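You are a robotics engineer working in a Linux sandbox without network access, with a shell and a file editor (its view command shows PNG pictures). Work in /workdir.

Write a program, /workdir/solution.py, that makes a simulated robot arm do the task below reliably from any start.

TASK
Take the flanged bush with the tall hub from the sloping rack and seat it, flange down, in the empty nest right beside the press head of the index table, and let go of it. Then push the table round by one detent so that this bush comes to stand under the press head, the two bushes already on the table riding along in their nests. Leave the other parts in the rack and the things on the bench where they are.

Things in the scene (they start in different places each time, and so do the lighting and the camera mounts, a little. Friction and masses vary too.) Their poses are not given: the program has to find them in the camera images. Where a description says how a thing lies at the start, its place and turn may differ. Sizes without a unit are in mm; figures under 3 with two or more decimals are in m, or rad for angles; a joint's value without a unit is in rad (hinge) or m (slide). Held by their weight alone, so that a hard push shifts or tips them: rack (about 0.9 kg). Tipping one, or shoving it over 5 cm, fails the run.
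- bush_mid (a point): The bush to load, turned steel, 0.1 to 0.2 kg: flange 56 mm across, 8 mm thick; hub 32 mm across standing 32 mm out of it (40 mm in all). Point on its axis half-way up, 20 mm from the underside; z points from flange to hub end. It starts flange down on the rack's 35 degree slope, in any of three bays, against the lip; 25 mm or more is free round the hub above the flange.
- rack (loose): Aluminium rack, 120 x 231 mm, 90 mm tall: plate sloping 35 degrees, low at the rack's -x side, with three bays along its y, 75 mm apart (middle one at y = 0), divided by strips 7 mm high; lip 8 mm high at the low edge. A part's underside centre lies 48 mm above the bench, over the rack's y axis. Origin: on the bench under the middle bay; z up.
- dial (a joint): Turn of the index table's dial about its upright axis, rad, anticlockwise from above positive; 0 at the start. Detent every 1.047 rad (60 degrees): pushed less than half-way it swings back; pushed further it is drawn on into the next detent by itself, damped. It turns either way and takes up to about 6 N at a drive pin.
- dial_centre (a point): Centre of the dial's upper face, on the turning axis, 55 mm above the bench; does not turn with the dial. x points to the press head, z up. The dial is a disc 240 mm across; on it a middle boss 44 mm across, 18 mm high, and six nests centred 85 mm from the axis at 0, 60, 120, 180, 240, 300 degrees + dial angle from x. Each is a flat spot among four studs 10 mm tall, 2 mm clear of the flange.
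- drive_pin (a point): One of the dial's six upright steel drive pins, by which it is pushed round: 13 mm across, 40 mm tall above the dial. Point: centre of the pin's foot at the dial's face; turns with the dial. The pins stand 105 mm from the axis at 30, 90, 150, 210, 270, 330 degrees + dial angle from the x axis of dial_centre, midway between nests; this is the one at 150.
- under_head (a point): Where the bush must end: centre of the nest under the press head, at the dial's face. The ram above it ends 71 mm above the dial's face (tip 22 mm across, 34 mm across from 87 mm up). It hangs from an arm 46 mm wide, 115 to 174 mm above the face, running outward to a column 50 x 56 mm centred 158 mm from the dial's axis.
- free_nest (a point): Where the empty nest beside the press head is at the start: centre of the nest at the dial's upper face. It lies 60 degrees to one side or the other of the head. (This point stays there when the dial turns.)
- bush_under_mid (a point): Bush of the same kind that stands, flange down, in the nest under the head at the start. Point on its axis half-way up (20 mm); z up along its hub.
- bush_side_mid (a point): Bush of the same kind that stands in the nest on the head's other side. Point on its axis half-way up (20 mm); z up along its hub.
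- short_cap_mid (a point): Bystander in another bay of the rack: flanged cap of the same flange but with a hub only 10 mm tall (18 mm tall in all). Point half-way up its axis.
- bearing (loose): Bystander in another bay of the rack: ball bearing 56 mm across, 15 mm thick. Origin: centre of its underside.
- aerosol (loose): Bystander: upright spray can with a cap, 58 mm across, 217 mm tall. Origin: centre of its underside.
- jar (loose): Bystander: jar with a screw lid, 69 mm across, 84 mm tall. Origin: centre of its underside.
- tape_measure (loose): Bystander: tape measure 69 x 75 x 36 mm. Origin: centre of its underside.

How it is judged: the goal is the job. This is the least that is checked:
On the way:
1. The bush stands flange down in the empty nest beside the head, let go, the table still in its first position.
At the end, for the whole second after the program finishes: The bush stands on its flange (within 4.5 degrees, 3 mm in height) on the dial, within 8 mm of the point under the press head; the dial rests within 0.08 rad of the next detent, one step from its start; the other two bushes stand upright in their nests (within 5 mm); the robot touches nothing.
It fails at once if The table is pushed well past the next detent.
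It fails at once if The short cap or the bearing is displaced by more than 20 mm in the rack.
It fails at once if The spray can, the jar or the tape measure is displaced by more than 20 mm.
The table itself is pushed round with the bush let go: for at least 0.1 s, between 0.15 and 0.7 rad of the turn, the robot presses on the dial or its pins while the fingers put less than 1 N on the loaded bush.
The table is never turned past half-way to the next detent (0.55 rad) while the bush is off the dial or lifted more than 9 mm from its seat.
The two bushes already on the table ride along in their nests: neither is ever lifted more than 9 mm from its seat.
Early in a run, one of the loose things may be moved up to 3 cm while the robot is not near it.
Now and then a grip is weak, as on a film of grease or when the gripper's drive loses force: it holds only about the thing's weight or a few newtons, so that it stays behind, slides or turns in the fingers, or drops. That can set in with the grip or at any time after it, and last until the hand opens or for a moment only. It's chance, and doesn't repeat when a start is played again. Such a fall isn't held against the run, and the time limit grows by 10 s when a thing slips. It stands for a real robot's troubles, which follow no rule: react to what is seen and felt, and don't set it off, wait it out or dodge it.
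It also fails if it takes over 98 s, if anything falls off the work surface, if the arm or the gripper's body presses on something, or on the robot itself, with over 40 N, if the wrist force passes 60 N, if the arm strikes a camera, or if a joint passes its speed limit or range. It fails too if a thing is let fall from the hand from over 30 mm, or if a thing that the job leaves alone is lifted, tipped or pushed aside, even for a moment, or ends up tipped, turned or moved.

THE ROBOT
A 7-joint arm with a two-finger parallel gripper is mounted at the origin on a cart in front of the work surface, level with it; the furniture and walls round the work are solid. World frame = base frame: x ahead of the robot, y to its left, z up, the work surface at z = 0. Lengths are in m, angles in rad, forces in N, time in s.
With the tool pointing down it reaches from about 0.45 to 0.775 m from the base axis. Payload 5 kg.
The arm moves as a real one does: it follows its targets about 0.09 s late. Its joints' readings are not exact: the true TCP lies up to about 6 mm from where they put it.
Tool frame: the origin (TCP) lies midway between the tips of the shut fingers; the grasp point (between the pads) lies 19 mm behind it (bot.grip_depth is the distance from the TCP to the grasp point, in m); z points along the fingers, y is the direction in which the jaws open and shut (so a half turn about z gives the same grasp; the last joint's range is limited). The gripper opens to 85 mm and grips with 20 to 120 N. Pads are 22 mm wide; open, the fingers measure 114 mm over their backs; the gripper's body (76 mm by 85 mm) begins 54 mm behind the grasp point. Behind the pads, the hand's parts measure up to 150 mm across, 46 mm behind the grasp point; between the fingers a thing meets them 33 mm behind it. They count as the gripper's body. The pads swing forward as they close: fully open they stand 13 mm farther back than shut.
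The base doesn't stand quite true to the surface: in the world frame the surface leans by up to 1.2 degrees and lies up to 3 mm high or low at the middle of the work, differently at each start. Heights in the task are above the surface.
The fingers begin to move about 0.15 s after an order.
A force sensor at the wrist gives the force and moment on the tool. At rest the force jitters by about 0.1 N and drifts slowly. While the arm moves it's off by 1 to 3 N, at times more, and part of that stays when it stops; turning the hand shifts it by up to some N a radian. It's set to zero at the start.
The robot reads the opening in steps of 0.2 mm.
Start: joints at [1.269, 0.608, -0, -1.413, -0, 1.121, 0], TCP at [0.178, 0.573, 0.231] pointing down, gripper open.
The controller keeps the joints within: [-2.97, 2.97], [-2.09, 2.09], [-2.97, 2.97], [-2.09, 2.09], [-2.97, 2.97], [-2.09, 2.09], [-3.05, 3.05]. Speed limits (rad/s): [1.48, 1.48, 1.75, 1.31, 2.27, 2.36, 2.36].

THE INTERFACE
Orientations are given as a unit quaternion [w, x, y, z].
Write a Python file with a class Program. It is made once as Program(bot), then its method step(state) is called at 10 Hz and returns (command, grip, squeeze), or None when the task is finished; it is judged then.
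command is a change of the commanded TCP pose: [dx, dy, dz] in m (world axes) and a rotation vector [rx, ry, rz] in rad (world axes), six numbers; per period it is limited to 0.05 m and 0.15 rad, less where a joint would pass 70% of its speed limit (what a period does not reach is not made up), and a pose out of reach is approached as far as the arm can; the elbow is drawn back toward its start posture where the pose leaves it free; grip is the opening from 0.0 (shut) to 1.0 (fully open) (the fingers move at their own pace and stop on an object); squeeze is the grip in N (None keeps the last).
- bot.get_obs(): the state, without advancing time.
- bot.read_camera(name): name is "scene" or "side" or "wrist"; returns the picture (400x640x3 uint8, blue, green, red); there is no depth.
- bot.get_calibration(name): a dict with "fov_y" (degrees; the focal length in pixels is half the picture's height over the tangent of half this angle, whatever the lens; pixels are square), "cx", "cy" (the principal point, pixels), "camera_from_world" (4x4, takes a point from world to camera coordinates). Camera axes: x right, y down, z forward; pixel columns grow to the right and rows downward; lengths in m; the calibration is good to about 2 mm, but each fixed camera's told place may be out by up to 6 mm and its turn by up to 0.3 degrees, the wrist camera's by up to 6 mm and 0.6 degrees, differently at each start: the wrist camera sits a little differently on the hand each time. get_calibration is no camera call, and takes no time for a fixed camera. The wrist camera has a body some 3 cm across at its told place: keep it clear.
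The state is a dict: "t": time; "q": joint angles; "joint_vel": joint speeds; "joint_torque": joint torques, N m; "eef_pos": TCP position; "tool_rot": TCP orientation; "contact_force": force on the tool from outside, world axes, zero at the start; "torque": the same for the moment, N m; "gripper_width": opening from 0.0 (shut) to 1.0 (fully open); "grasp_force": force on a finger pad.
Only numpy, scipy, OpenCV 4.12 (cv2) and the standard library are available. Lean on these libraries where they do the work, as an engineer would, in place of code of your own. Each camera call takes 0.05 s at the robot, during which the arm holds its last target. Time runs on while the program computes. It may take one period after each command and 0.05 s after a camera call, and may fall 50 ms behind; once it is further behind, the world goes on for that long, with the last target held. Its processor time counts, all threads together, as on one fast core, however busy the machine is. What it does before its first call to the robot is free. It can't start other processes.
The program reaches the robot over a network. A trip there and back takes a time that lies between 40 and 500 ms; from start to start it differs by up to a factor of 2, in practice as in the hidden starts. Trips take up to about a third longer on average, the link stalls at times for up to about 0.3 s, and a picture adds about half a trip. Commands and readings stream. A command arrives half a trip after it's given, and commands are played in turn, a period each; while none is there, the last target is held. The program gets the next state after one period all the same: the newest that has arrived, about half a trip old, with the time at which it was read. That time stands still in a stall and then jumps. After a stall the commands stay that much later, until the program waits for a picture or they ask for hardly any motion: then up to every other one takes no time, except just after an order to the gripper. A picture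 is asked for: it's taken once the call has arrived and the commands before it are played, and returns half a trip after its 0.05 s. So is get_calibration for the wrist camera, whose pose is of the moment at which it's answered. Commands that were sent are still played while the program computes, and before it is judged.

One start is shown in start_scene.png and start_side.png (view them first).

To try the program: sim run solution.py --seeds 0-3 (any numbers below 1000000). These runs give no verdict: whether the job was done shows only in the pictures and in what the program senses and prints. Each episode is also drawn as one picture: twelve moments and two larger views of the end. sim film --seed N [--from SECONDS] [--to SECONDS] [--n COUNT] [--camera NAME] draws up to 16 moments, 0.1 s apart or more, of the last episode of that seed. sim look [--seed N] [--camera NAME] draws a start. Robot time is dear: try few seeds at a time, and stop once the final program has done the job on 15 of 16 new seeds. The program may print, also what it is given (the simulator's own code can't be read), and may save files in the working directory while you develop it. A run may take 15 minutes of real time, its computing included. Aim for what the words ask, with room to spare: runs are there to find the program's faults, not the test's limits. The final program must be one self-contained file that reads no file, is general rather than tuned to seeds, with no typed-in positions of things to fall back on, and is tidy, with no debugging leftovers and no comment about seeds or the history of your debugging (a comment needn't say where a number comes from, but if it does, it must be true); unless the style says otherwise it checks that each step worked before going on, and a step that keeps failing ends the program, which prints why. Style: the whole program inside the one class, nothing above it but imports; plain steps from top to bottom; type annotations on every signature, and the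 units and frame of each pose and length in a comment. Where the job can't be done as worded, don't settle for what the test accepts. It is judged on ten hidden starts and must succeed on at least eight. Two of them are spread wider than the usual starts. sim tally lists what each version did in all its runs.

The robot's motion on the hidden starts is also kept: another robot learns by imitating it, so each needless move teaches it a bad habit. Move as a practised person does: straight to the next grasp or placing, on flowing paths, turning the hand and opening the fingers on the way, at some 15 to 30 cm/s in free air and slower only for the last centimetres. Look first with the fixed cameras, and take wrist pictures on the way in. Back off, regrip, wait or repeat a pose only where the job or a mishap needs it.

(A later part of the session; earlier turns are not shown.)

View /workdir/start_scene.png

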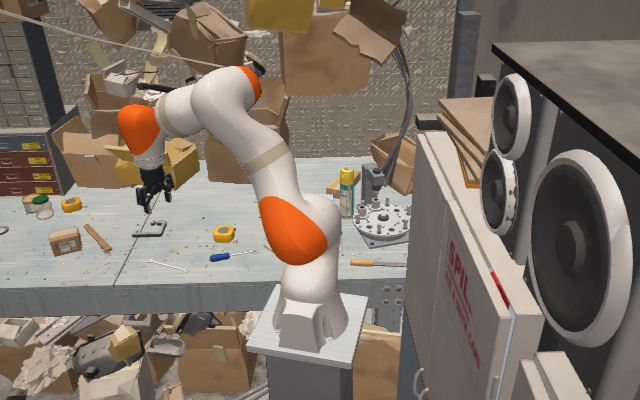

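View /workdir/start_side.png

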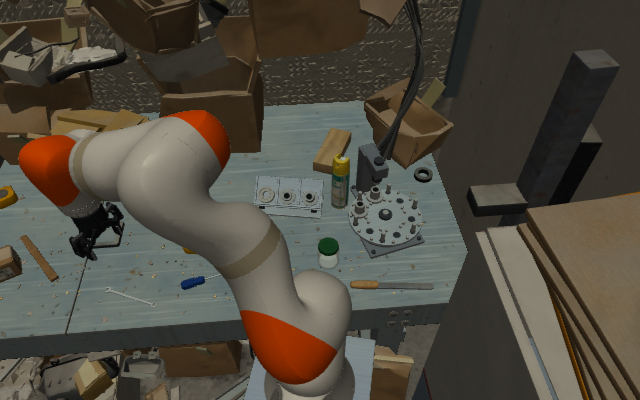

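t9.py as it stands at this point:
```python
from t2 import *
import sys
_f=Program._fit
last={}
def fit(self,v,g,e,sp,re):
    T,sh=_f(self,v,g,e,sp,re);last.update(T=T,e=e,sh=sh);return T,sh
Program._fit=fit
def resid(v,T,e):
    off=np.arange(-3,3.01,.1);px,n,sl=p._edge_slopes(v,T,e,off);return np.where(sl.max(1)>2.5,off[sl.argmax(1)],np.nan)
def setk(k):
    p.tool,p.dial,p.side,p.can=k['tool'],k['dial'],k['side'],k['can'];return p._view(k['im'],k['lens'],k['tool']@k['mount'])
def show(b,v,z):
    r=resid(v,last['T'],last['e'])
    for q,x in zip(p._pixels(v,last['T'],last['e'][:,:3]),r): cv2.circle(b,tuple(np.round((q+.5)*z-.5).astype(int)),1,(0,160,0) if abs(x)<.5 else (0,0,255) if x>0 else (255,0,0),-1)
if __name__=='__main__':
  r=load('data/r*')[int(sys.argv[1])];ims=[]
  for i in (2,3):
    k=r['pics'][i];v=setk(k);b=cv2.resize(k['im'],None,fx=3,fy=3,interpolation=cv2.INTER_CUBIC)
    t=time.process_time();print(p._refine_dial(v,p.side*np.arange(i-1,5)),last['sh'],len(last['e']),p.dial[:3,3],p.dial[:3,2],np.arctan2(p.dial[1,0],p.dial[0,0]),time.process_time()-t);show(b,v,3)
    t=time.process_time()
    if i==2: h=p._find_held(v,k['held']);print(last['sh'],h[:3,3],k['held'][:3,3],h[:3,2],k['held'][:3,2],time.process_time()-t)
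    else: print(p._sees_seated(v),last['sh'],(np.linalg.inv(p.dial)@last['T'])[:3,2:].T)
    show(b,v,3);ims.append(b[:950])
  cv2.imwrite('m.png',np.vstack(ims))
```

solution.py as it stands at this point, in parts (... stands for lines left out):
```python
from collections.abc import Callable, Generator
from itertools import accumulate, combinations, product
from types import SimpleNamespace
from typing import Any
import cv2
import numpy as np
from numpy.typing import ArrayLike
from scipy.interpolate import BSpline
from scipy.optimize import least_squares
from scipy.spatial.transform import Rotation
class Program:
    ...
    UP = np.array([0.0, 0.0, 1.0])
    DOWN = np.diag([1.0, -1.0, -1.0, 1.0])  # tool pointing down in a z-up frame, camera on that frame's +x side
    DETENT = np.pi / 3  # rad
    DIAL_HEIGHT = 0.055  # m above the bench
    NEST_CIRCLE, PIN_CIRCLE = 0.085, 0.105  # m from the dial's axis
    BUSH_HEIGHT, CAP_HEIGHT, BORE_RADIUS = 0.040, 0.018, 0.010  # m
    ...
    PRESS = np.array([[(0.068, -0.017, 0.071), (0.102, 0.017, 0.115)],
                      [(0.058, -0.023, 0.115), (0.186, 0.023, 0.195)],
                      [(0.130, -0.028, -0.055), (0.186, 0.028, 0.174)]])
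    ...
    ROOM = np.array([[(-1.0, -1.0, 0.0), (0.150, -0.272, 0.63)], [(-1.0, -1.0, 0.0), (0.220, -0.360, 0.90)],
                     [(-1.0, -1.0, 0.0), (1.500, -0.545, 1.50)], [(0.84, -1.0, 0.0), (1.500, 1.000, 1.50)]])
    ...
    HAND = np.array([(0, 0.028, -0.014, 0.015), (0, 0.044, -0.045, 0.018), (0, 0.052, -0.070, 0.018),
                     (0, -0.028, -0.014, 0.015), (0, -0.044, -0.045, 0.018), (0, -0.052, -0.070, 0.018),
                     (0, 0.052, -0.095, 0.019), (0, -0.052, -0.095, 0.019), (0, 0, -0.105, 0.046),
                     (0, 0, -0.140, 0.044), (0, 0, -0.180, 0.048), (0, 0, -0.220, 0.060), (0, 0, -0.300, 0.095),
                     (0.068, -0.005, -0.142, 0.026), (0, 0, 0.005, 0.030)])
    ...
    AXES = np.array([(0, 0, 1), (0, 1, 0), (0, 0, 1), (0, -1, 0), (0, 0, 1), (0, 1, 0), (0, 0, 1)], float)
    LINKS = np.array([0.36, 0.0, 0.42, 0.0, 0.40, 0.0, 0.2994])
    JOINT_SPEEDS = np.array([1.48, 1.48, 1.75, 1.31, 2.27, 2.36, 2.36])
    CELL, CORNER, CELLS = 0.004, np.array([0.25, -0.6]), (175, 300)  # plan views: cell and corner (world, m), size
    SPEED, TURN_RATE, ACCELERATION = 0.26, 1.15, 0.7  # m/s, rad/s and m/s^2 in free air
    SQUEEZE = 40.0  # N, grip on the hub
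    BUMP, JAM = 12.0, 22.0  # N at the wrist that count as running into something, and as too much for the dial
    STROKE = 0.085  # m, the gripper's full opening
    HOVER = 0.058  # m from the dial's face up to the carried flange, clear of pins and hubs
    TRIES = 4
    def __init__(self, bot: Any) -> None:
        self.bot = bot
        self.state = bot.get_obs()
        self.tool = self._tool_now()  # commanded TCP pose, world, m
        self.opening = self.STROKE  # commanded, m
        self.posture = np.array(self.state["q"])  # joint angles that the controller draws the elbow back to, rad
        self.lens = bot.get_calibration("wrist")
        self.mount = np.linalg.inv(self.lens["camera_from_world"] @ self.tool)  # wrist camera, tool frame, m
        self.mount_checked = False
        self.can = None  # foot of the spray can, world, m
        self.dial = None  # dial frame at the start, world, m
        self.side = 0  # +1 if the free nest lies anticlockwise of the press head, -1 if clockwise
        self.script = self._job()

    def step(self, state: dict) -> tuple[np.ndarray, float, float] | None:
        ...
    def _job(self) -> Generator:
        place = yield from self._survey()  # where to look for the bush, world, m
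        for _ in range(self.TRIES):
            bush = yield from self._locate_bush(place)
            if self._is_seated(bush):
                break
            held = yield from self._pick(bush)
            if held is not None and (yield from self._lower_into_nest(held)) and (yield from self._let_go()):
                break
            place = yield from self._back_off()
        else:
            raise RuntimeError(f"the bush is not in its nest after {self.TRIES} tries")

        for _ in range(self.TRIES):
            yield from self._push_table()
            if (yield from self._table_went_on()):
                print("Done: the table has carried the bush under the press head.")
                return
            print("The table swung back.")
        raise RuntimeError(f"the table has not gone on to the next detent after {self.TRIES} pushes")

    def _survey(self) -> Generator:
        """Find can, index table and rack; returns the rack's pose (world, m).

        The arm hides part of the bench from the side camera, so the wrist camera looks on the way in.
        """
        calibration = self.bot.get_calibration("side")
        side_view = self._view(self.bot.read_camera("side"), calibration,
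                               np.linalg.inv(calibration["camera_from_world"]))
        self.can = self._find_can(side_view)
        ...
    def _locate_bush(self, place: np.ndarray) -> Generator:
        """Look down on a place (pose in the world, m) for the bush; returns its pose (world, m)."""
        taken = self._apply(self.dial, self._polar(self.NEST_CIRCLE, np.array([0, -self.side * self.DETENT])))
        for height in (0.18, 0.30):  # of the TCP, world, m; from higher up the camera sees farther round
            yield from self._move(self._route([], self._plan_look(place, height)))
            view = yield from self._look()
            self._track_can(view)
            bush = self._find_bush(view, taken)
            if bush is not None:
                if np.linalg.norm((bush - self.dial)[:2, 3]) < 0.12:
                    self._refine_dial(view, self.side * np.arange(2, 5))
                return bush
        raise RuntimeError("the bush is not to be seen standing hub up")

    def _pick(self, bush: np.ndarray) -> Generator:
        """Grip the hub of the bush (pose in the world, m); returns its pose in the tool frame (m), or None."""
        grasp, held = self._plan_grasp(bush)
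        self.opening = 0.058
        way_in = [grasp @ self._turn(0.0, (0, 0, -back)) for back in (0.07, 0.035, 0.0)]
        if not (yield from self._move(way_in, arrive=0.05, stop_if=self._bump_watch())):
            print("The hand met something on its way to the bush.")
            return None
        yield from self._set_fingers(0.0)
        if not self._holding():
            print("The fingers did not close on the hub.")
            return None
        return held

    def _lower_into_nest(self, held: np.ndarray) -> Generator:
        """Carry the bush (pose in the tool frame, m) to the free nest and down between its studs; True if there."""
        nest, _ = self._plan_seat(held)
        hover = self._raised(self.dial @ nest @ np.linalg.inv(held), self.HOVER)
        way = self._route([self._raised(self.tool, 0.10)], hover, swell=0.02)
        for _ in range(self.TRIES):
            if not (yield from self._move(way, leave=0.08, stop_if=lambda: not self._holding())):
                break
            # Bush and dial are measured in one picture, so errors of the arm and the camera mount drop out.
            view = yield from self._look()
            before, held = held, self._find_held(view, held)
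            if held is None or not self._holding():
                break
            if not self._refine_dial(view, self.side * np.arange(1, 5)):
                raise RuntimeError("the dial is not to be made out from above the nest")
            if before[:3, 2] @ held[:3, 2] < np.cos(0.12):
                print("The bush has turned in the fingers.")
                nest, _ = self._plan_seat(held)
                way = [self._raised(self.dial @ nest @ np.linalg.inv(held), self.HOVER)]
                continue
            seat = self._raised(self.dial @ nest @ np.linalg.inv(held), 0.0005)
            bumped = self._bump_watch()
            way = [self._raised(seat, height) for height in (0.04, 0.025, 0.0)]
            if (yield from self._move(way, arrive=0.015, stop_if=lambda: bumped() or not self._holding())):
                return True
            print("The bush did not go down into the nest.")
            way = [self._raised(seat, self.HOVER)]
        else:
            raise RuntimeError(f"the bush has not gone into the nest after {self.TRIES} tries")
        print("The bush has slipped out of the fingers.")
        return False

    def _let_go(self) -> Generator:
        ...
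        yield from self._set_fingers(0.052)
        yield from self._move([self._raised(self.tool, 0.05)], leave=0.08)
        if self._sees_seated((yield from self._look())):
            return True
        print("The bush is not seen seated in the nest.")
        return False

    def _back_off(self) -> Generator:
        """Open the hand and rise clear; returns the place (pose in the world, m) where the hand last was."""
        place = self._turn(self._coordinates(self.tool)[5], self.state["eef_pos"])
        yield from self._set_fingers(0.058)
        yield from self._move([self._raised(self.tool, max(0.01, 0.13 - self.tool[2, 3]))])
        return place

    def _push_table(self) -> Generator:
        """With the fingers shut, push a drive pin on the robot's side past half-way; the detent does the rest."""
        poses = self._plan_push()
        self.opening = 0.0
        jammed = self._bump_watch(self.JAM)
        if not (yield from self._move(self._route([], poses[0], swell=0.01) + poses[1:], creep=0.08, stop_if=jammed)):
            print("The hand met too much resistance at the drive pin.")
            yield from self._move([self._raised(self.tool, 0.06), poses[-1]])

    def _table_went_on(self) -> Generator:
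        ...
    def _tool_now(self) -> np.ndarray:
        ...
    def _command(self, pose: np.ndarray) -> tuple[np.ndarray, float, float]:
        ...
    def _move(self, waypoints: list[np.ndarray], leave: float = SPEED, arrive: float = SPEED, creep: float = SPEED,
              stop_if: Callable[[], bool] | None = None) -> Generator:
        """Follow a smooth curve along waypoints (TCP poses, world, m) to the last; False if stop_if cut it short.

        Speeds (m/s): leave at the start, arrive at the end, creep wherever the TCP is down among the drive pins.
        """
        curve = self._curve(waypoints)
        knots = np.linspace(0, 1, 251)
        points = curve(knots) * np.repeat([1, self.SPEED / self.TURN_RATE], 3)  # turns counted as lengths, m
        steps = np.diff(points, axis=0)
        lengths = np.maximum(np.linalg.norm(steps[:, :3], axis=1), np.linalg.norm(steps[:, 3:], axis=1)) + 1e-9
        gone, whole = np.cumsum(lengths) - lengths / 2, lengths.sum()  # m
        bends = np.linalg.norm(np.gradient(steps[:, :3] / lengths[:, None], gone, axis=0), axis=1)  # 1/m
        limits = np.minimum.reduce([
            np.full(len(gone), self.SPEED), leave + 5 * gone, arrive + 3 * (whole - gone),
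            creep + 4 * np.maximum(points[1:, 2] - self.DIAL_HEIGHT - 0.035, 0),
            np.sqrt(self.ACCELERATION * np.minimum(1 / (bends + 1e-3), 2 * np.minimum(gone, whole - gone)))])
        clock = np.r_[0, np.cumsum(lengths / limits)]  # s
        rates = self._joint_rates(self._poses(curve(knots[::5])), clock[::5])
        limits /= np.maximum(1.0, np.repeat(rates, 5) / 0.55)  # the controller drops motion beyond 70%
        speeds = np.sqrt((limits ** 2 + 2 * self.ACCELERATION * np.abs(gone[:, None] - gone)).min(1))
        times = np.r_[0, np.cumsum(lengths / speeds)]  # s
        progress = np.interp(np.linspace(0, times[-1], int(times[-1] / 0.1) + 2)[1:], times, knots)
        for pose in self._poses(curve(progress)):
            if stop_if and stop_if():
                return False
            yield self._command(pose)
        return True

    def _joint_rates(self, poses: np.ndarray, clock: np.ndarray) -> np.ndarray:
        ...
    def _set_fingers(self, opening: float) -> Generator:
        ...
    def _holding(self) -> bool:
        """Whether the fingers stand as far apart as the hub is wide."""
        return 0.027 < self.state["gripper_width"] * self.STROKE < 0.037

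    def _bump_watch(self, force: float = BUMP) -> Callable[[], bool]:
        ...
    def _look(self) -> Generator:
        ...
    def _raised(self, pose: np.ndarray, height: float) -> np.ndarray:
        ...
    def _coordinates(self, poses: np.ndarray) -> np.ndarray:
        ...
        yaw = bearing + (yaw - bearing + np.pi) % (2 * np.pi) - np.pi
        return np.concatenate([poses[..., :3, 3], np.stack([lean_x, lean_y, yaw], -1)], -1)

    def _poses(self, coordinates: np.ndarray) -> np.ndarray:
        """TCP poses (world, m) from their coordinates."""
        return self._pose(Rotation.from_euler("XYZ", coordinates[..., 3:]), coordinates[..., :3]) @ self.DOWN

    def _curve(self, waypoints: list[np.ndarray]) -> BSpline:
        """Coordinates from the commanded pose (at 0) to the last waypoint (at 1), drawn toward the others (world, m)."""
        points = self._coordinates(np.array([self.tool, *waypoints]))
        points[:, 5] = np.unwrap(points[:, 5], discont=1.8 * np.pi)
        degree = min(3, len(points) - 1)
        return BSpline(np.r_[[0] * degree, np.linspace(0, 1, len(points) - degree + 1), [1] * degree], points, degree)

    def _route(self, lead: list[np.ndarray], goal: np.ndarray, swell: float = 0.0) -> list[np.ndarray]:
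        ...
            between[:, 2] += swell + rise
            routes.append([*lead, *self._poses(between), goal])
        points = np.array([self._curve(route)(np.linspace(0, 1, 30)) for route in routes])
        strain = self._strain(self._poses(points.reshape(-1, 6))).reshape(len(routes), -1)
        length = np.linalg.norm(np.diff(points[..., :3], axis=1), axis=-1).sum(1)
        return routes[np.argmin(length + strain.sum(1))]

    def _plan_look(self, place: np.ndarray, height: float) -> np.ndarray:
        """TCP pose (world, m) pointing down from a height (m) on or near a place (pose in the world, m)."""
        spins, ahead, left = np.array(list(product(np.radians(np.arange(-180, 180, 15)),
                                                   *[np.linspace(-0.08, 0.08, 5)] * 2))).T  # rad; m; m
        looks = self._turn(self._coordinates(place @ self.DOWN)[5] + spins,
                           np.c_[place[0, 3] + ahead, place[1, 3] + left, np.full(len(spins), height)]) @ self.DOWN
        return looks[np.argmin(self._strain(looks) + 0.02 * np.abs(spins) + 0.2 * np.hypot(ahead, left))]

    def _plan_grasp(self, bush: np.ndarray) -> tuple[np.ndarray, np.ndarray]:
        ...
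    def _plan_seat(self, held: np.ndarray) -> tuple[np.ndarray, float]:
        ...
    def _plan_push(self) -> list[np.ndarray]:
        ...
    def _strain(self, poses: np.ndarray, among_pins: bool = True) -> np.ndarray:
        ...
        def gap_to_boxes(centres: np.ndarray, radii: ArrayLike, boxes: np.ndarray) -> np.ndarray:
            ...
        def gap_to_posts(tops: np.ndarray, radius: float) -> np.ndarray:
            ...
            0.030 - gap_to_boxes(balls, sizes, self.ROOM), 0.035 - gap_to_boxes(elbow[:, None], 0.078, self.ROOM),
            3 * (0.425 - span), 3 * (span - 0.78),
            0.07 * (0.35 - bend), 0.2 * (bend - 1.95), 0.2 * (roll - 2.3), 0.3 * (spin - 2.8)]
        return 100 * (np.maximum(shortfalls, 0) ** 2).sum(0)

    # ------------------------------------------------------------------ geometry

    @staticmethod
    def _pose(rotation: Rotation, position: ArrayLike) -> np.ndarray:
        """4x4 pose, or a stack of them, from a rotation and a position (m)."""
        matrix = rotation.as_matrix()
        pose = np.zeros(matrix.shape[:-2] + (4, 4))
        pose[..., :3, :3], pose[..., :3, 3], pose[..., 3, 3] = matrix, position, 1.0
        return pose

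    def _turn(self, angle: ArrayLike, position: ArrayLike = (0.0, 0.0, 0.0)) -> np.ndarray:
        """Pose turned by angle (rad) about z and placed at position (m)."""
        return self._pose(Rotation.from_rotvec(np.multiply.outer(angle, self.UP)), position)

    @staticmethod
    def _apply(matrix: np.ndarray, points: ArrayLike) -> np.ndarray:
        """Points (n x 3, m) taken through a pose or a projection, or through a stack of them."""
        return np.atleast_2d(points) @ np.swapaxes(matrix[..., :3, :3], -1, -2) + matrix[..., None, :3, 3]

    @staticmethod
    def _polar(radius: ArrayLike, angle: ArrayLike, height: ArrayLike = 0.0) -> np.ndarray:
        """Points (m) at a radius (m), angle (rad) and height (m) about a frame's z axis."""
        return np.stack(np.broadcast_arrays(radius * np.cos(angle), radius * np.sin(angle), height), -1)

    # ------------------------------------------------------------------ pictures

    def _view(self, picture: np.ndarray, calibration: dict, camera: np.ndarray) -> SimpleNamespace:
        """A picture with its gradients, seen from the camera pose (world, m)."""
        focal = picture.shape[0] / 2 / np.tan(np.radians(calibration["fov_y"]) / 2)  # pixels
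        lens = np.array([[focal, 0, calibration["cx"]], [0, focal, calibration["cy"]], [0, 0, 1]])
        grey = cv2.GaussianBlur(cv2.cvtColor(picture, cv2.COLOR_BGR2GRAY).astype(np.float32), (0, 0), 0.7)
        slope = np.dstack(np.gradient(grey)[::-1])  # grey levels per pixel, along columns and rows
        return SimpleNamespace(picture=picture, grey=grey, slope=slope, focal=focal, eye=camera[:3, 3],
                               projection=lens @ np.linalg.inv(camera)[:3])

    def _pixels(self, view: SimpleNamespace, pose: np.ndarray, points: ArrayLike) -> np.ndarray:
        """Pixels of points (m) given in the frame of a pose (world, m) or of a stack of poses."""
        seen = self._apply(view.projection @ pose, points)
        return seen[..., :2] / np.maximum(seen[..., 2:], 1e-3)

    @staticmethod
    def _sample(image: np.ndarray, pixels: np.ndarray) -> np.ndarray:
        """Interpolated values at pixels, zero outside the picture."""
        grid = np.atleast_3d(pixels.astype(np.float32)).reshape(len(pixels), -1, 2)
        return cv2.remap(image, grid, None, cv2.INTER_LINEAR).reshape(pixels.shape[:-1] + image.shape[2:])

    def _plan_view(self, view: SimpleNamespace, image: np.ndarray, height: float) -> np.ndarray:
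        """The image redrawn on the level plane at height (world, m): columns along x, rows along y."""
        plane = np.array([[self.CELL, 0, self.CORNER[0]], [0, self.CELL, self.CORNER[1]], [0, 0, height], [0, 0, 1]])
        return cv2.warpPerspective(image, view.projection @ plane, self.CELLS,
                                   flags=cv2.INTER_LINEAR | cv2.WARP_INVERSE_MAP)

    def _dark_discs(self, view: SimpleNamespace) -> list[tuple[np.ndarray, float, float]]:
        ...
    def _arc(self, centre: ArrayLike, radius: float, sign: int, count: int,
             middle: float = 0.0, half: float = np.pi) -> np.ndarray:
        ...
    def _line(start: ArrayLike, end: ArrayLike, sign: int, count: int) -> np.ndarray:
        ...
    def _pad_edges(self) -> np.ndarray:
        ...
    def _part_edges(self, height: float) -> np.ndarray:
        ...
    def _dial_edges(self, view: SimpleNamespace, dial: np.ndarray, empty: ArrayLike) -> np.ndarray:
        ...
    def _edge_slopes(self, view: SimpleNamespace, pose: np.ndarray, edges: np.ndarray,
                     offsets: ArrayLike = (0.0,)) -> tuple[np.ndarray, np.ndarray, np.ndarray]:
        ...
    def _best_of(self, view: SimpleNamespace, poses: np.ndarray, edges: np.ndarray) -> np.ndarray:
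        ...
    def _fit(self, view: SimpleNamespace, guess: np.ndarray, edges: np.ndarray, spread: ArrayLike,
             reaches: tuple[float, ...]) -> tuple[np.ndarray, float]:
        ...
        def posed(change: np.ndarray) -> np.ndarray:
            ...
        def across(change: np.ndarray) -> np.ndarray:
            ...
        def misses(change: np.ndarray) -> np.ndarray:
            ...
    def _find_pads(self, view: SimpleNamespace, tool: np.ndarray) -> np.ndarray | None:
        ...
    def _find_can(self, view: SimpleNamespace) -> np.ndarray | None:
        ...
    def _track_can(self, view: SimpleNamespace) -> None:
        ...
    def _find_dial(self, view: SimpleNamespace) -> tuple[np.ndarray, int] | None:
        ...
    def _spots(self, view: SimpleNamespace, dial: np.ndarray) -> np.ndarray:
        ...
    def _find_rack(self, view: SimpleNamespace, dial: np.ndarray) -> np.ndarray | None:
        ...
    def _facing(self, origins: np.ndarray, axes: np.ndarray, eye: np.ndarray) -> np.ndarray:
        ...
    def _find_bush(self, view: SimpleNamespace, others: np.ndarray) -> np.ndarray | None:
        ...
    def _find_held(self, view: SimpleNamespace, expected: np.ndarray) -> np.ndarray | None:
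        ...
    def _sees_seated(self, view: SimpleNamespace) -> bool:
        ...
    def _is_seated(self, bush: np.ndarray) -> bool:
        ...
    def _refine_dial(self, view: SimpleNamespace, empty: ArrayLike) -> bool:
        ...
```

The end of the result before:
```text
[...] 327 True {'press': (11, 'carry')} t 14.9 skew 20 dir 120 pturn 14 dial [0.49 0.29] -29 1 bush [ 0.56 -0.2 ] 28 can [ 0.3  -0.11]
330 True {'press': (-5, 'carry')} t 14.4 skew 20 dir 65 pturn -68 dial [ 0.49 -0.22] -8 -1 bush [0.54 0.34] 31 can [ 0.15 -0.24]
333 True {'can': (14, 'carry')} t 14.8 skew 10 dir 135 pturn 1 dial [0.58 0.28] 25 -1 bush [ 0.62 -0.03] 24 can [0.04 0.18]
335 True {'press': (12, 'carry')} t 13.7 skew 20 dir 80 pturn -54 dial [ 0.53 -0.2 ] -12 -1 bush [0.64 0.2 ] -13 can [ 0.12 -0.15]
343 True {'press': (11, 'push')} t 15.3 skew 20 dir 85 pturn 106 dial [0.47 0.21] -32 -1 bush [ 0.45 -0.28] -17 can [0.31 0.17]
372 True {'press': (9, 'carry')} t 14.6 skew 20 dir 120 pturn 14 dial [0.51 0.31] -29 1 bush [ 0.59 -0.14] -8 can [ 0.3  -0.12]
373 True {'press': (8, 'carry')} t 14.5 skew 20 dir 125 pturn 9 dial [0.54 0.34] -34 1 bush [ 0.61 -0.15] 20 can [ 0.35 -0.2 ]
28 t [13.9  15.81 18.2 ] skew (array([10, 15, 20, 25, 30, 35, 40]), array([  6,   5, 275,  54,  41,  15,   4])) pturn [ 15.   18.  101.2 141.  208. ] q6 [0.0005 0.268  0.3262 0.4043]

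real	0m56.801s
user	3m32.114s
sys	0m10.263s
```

```bash
cd /workdir; python3 - <<'E'
s=open('solution.py').read()
def sub(a,b,new):
    global s
    i=s.index(a);j=s.index(b,i) if b else len(s)
    s=s[:i]+new+s[j:]
def rep(a,b):
    global s
    assert s.count(a)==1,a
    s=s.replace(a,b)
sub("    def _curve(","    def _plan_look",'''    @staticmethod
    def _spline(points: np.ndarray) -> BSpline:
        """Smooth curve from the first row (at 0) to the last (at 1), drawn toward the rows between."""
        degree = min(3, len(points) - 1)
        return BSpline(np.r_[[0] * degree, np.linspace(0, 1, len(points) - degree + 1), [1] * degree], points, degree)

    def _route(self, lead: list[np.ndarray], goal: np.ndarray, swell: float = 0.0) -> list[np.ndarray]:
        """Waypoints (world, m) by the lead ones to a goal, bowed only as far as the obstacles demand.

        swell is the least that the middle of the way is raised (m).
        """
        ends = self._coordinates(np.array([self.tool, *lead, goal]))
        start, way = ends[-2], ends[-1] - ends[-2]
        weights = self._spline(np.eye(len(ends) + 2))(np.linspace(0, 1, 36))

        def between(bows: np.ndarray) -> np.ndarray:
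            """The two middle waypoints; each has a shift (world, m) and a lead in the hand's turning."""
            bows = bows.reshape(2, 4)
            shares = np.array([[1 / 3], [2 / 3]]) + 5 * bows[:, 3:] * [0, 0, 0, 1, 1, 1]
            return start + shares * way + np.c_[bows[:, :3] + swell * self.UP, np.zeros((2, 3))]

        def costs(bows: np.ndarray) -> np.ndarray:
            poses = self._poses(weights @ np.vstack([ends[:-1], between(bows), ends[-1]]))
            return np.r_[np.sqrt(self._strain(poses)), 0.6 * bows]

        inward = -goal[:2, 3] / np.hypot(*goal[:2, 3])
        guesses = [np.r_[first * inward, rise, 0, second * inward, rise, 0]
                   for first, second, rise in product((0, 0.08), (0, 0.06, 0.12), (0.001, 0.08, 0.16))]
        bounds = np.tile([[-0.25, -0.25, 0.0, -0.06], [0.25, 0.25, 0.25, 0.06]], 2)
        guess = min(guesses, key=lambda bows: np.linalg.norm(costs(bows)))
        bows = least_squares(costs, guess, bounds=bounds, max_nfev=8, ftol=0.02).x
        return [*lead, *self._poses(between(bows)), goal]

''')
rep("        curve = self._curve(waypoints)\n","        curve = self._spline(self._coordinates(np.array([self.tool, *waypoints])))\n")
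rep('''        for pose in self._poses(curve(progress)):
            if stop_if and stop_if():
                return False
            yield self._command(pose)
        return True
''','''        track, corrected_at = self._poses(curve(knots)), self.state["t"]  # world, m; s
        for pose in self._poses(curve(progress)):
            now = self._tool_now()
            if stop_if and stop_if():
                self.trouble_at = now
                for _ in range(10):  # the commands already sent are still played
                    if np.linalg.norm(self.state["eef_pos"] - self.tool[:3, 3]) > 0.002:
                        yield self._command(self.tool)
                return False
            strays = np.linalg.norm(track[:, :3, 3] - now[:3, 3], axis=1)  # m
            if strays.min() > 0.008 and self.state["t"] > corrected_at + 0.8:  # make up motion that was dropped
                nearest, corrected_at = track[strays.argmin()], self.state["t"]
                self.tool = self._pose(Rotation.from_matrix(now[:3, :3] @ nearest[:3, :3].T @ self.tool[:3, :3]),
                                       self.tool[:3, 3] + now[:3, 3] - nearest[:3, 3])
            yield self._command(pose)
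        return True
''')
rep("        self.script = self._job()\n","        self.trouble_at = None  # TCP pose at which a move was last cut short, world, m\n        self.script = self._job()\n")
sub("        for _ in range(self.TRIES):\n            bush = yield","        else:\n            raise RuntimeError(f\"the bush is not in",'''        for _ in range(self.TRIES):
            bush = yield from self._locate_bush(place)
            if self._is_seated(bush):
                break
            self.trouble_at = None
            held = yield from self._pick(bush)
            if held is not None and (yield from self._lower_into_nest(held)) and (yield from self._let_go()):
                break
            place = (self.tool if self.trouble_at is None else self.trouble_at) @ self.DOWN
            if self.tool[2, 3] < 0.11:  # the fingers may still be round something
                yield from self._set_fingers(0.058)
''')
sub("    def _back_off","    def _push_table","")
rep('''            yield from self._move(self._route([], self._plan_look(place, height)))
''','''            rise = [self._raised(self.tool, 0.17 - self.tool[2, 3])] if self.tool[2, 3] < 0.14 else []
            self.opening = max(self.opening, 0.058)
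            yield from self._move(self._route(rise, self._plan_look(place, height)))
''')
rep('''            before, held = held, self._find_held(view, held)
            if held is None or not self._holding():
                break
''','''            if not self._holding():
                break
            before, held = held, self._find_held(view, held)
            if held is None:
                print("The bush is not to be made out between the fingers.")
                held, way = before, [self._raised(self.tool, 0.01)]
                continue
''')
rep('''            print("The bush did not go down into the nest.")
''','''            if not self._holding():
                break
            print("The bush did not go down into the nest.")
''')
rep('''"""Whether the fingers stand as far apart as the hub is wide."""
        return 0.027 < self.state["gripper_width"] * self.STROKE < 0.037''','''"""Whether the fingers are held apart by the hub."""
        return 0.020 < self.state["gripper_width"] * self.STROKE < 0.037''')
rep("-18:7:1.5","-24:7:1.5")
open('solution.py','w').write(s)
E
time OMP_NUM_THREADS=1 python3 kin.py 400
cat > t12.py <<'E'
from t9 import *
r=pickle.load(open('data/r1799218932.04767.pkl','rb'));k=r['pics'][1];v=setk(k)
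for ray,depth,d in p._dark_discs(v): print((v.eye+ray*depth).round(3),round(d,2),p._pixels(v,np.eye(4),v.eye+ray))
print(p._find_bush(v,np.zeros((1,3))))
cv2.imwrite('m.png',cv2.resize(k['im'],None,fx=2,fy=2))
E
python3 t12.py
```

View /workdir/m.png

```text
25 True {'press': (3, 'carry')} t 14.0 skew 30 dir 55 pturn -76 dial [ 0.47 -0.2 ] -12 -1 bush [0.48 0.11] 48 can [ 0.22 -0.19]
38 True {'press': (6, 'carry')} t 14.0 skew 20 dir 95 pturn -38 dial [ 0.5  -0.21] 6 -1 bush [0.56 0.31] 5 can [ 0.2  -0.21]
39 True {'press': (-15, 'carry')} t 15.0 skew 20 dir 120 pturn 14 dial [0.48 0.35] -18 1 bush [ 0.49 -0.23] 23 can [ 0.31 -0.14]
48 True {'press': (10, 'carry')} t 13.8 skew 20 dir 120 pturn -15 dial [ 0.54 -0.13] 4 -1 bush [0.55 0.43] 10 can [ 0.17 -0.23]
72 True {'press': (-4, 'carry')} t 14.7 skew 20 dir 120 pturn 14 dial [0.48 0.22] -24 1 bush [ 0.58 -0.26] 6 can [ 0.24 -0.14]
103 True {'press': (4, 'carry')} t 14.2 skew 25 dir 60 pturn -71 dial [ 0.47 -0.25] 3 -1 bush [0.49 0.11] -1 can [ 0.24 -0.21]
108 True {'press': (7, 'carry')} t 14.6 skew 30 dir 120 pturn 16 dial [0.55 0.2 ] -9 1 bush [ 0.47 -0.32] 0 can [ 0.2  -0.14]
130 True {'press': (-1, 'carry')} t 13.4 skew 15 dir 120 pturn -14 dial [ 0.5  -0.17] -8 -1 bush [0.62 0.31] -34 can [ 0.15 -0.29]
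156 True {'press': (10, 'carry')} t 14.2 skew 20 dir 165 pturn 32 dial [ 0.49 -0.2 ] -23 -1 bush [0.45 0.39] 35 can [ 0.13 -0.25]
164 True {'press': (9, 'carry')} t 13.0 skew 20 dir 120 pturn -15 dial [ 0.53 -0.1 ] 12 -1 bush [0.52 0.3 ] -6 can [ 0.23 -0.17]
176 True {'press': (8, 'carry')} t 13.9 skew 20 dir 75 pturn -59 dial [ 0.54 -0.22] -16 -1 bush [0.47 0.34] 16 can [ 0.1  -0.31]
207 True {'track': (-3, 'carry')} t 17.7 skew 40 dir 175 pturn -154 dial [0.53 0.29] 8 -1 bush [ 0.54 -0.28] -11 can [0.06 0.19]
233 True {'press': (6, 'carry')} t 14.4 skew 20 dir 90 pturn -44 dial [ 0.54 -0.22] -8 -1 bush [0.5  0.39] -42 can [ 0.1 -0.2]
315 True {'press': (11, 'carry')} t 14.1 skew 20 dir 120 pturn -14 dial [ 0.5  -0.07] 17 -1 bush [0.44 0.48] 32 can [ 0.28 -0.14]
325 True {'elbow': (-79, 'carry')} t 15.6 skew 35 dir 175 pturn 44 dial [ 0.55 -0.22] -17 -1 bush [0.41 0.19] 14 can [ 0.03 -0.29]
327 True {'press': (-36, 'carry')} t 14.8 skew 20 dir 120 pturn 14 dial [0.49 0.29] -29 1 bush [ 0.56 -0.2 ] 28 can [ 0.3  -0.11]
330 True {'press': (3, 'carry')} t 14.9 skew 20 dir 65 pturn -68 dial [ 0.49 -0.22] -8 -1 bush [0.54 0.34] 31 can [ 0.15 -0.24]
333 True {'can': (14, 'carry')} t 14.9 skew 10 dir 135 pturn 1 dial [0.58 0.28] 25 -1 bush [ 0.62 -0.03] 24 can [0.04 0.18]
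18 t [14.  15.8 18.2] skew (array([10, 15, 20, 25, 30, 35, 40]), array([  6,   5, 275,  54,  41,  15,   4])) pturn [ 15.   18.  101.2 141.  208. ] q6 [0.0006 0.2681 0.3254 0.4044]
[ 0.445 -0.155  0.057] 0.49 [[300.6024 205.0514]]
[ 0.484 -0.233  0.042] 0.49 [[385.9071 186.3956]]
[ 0.473 -0.107  0.254] 0.5 [[ 99.2349 273.8678]]
None

real	0m36.413s
user	2m22.860s
sys	0m0.623s
```

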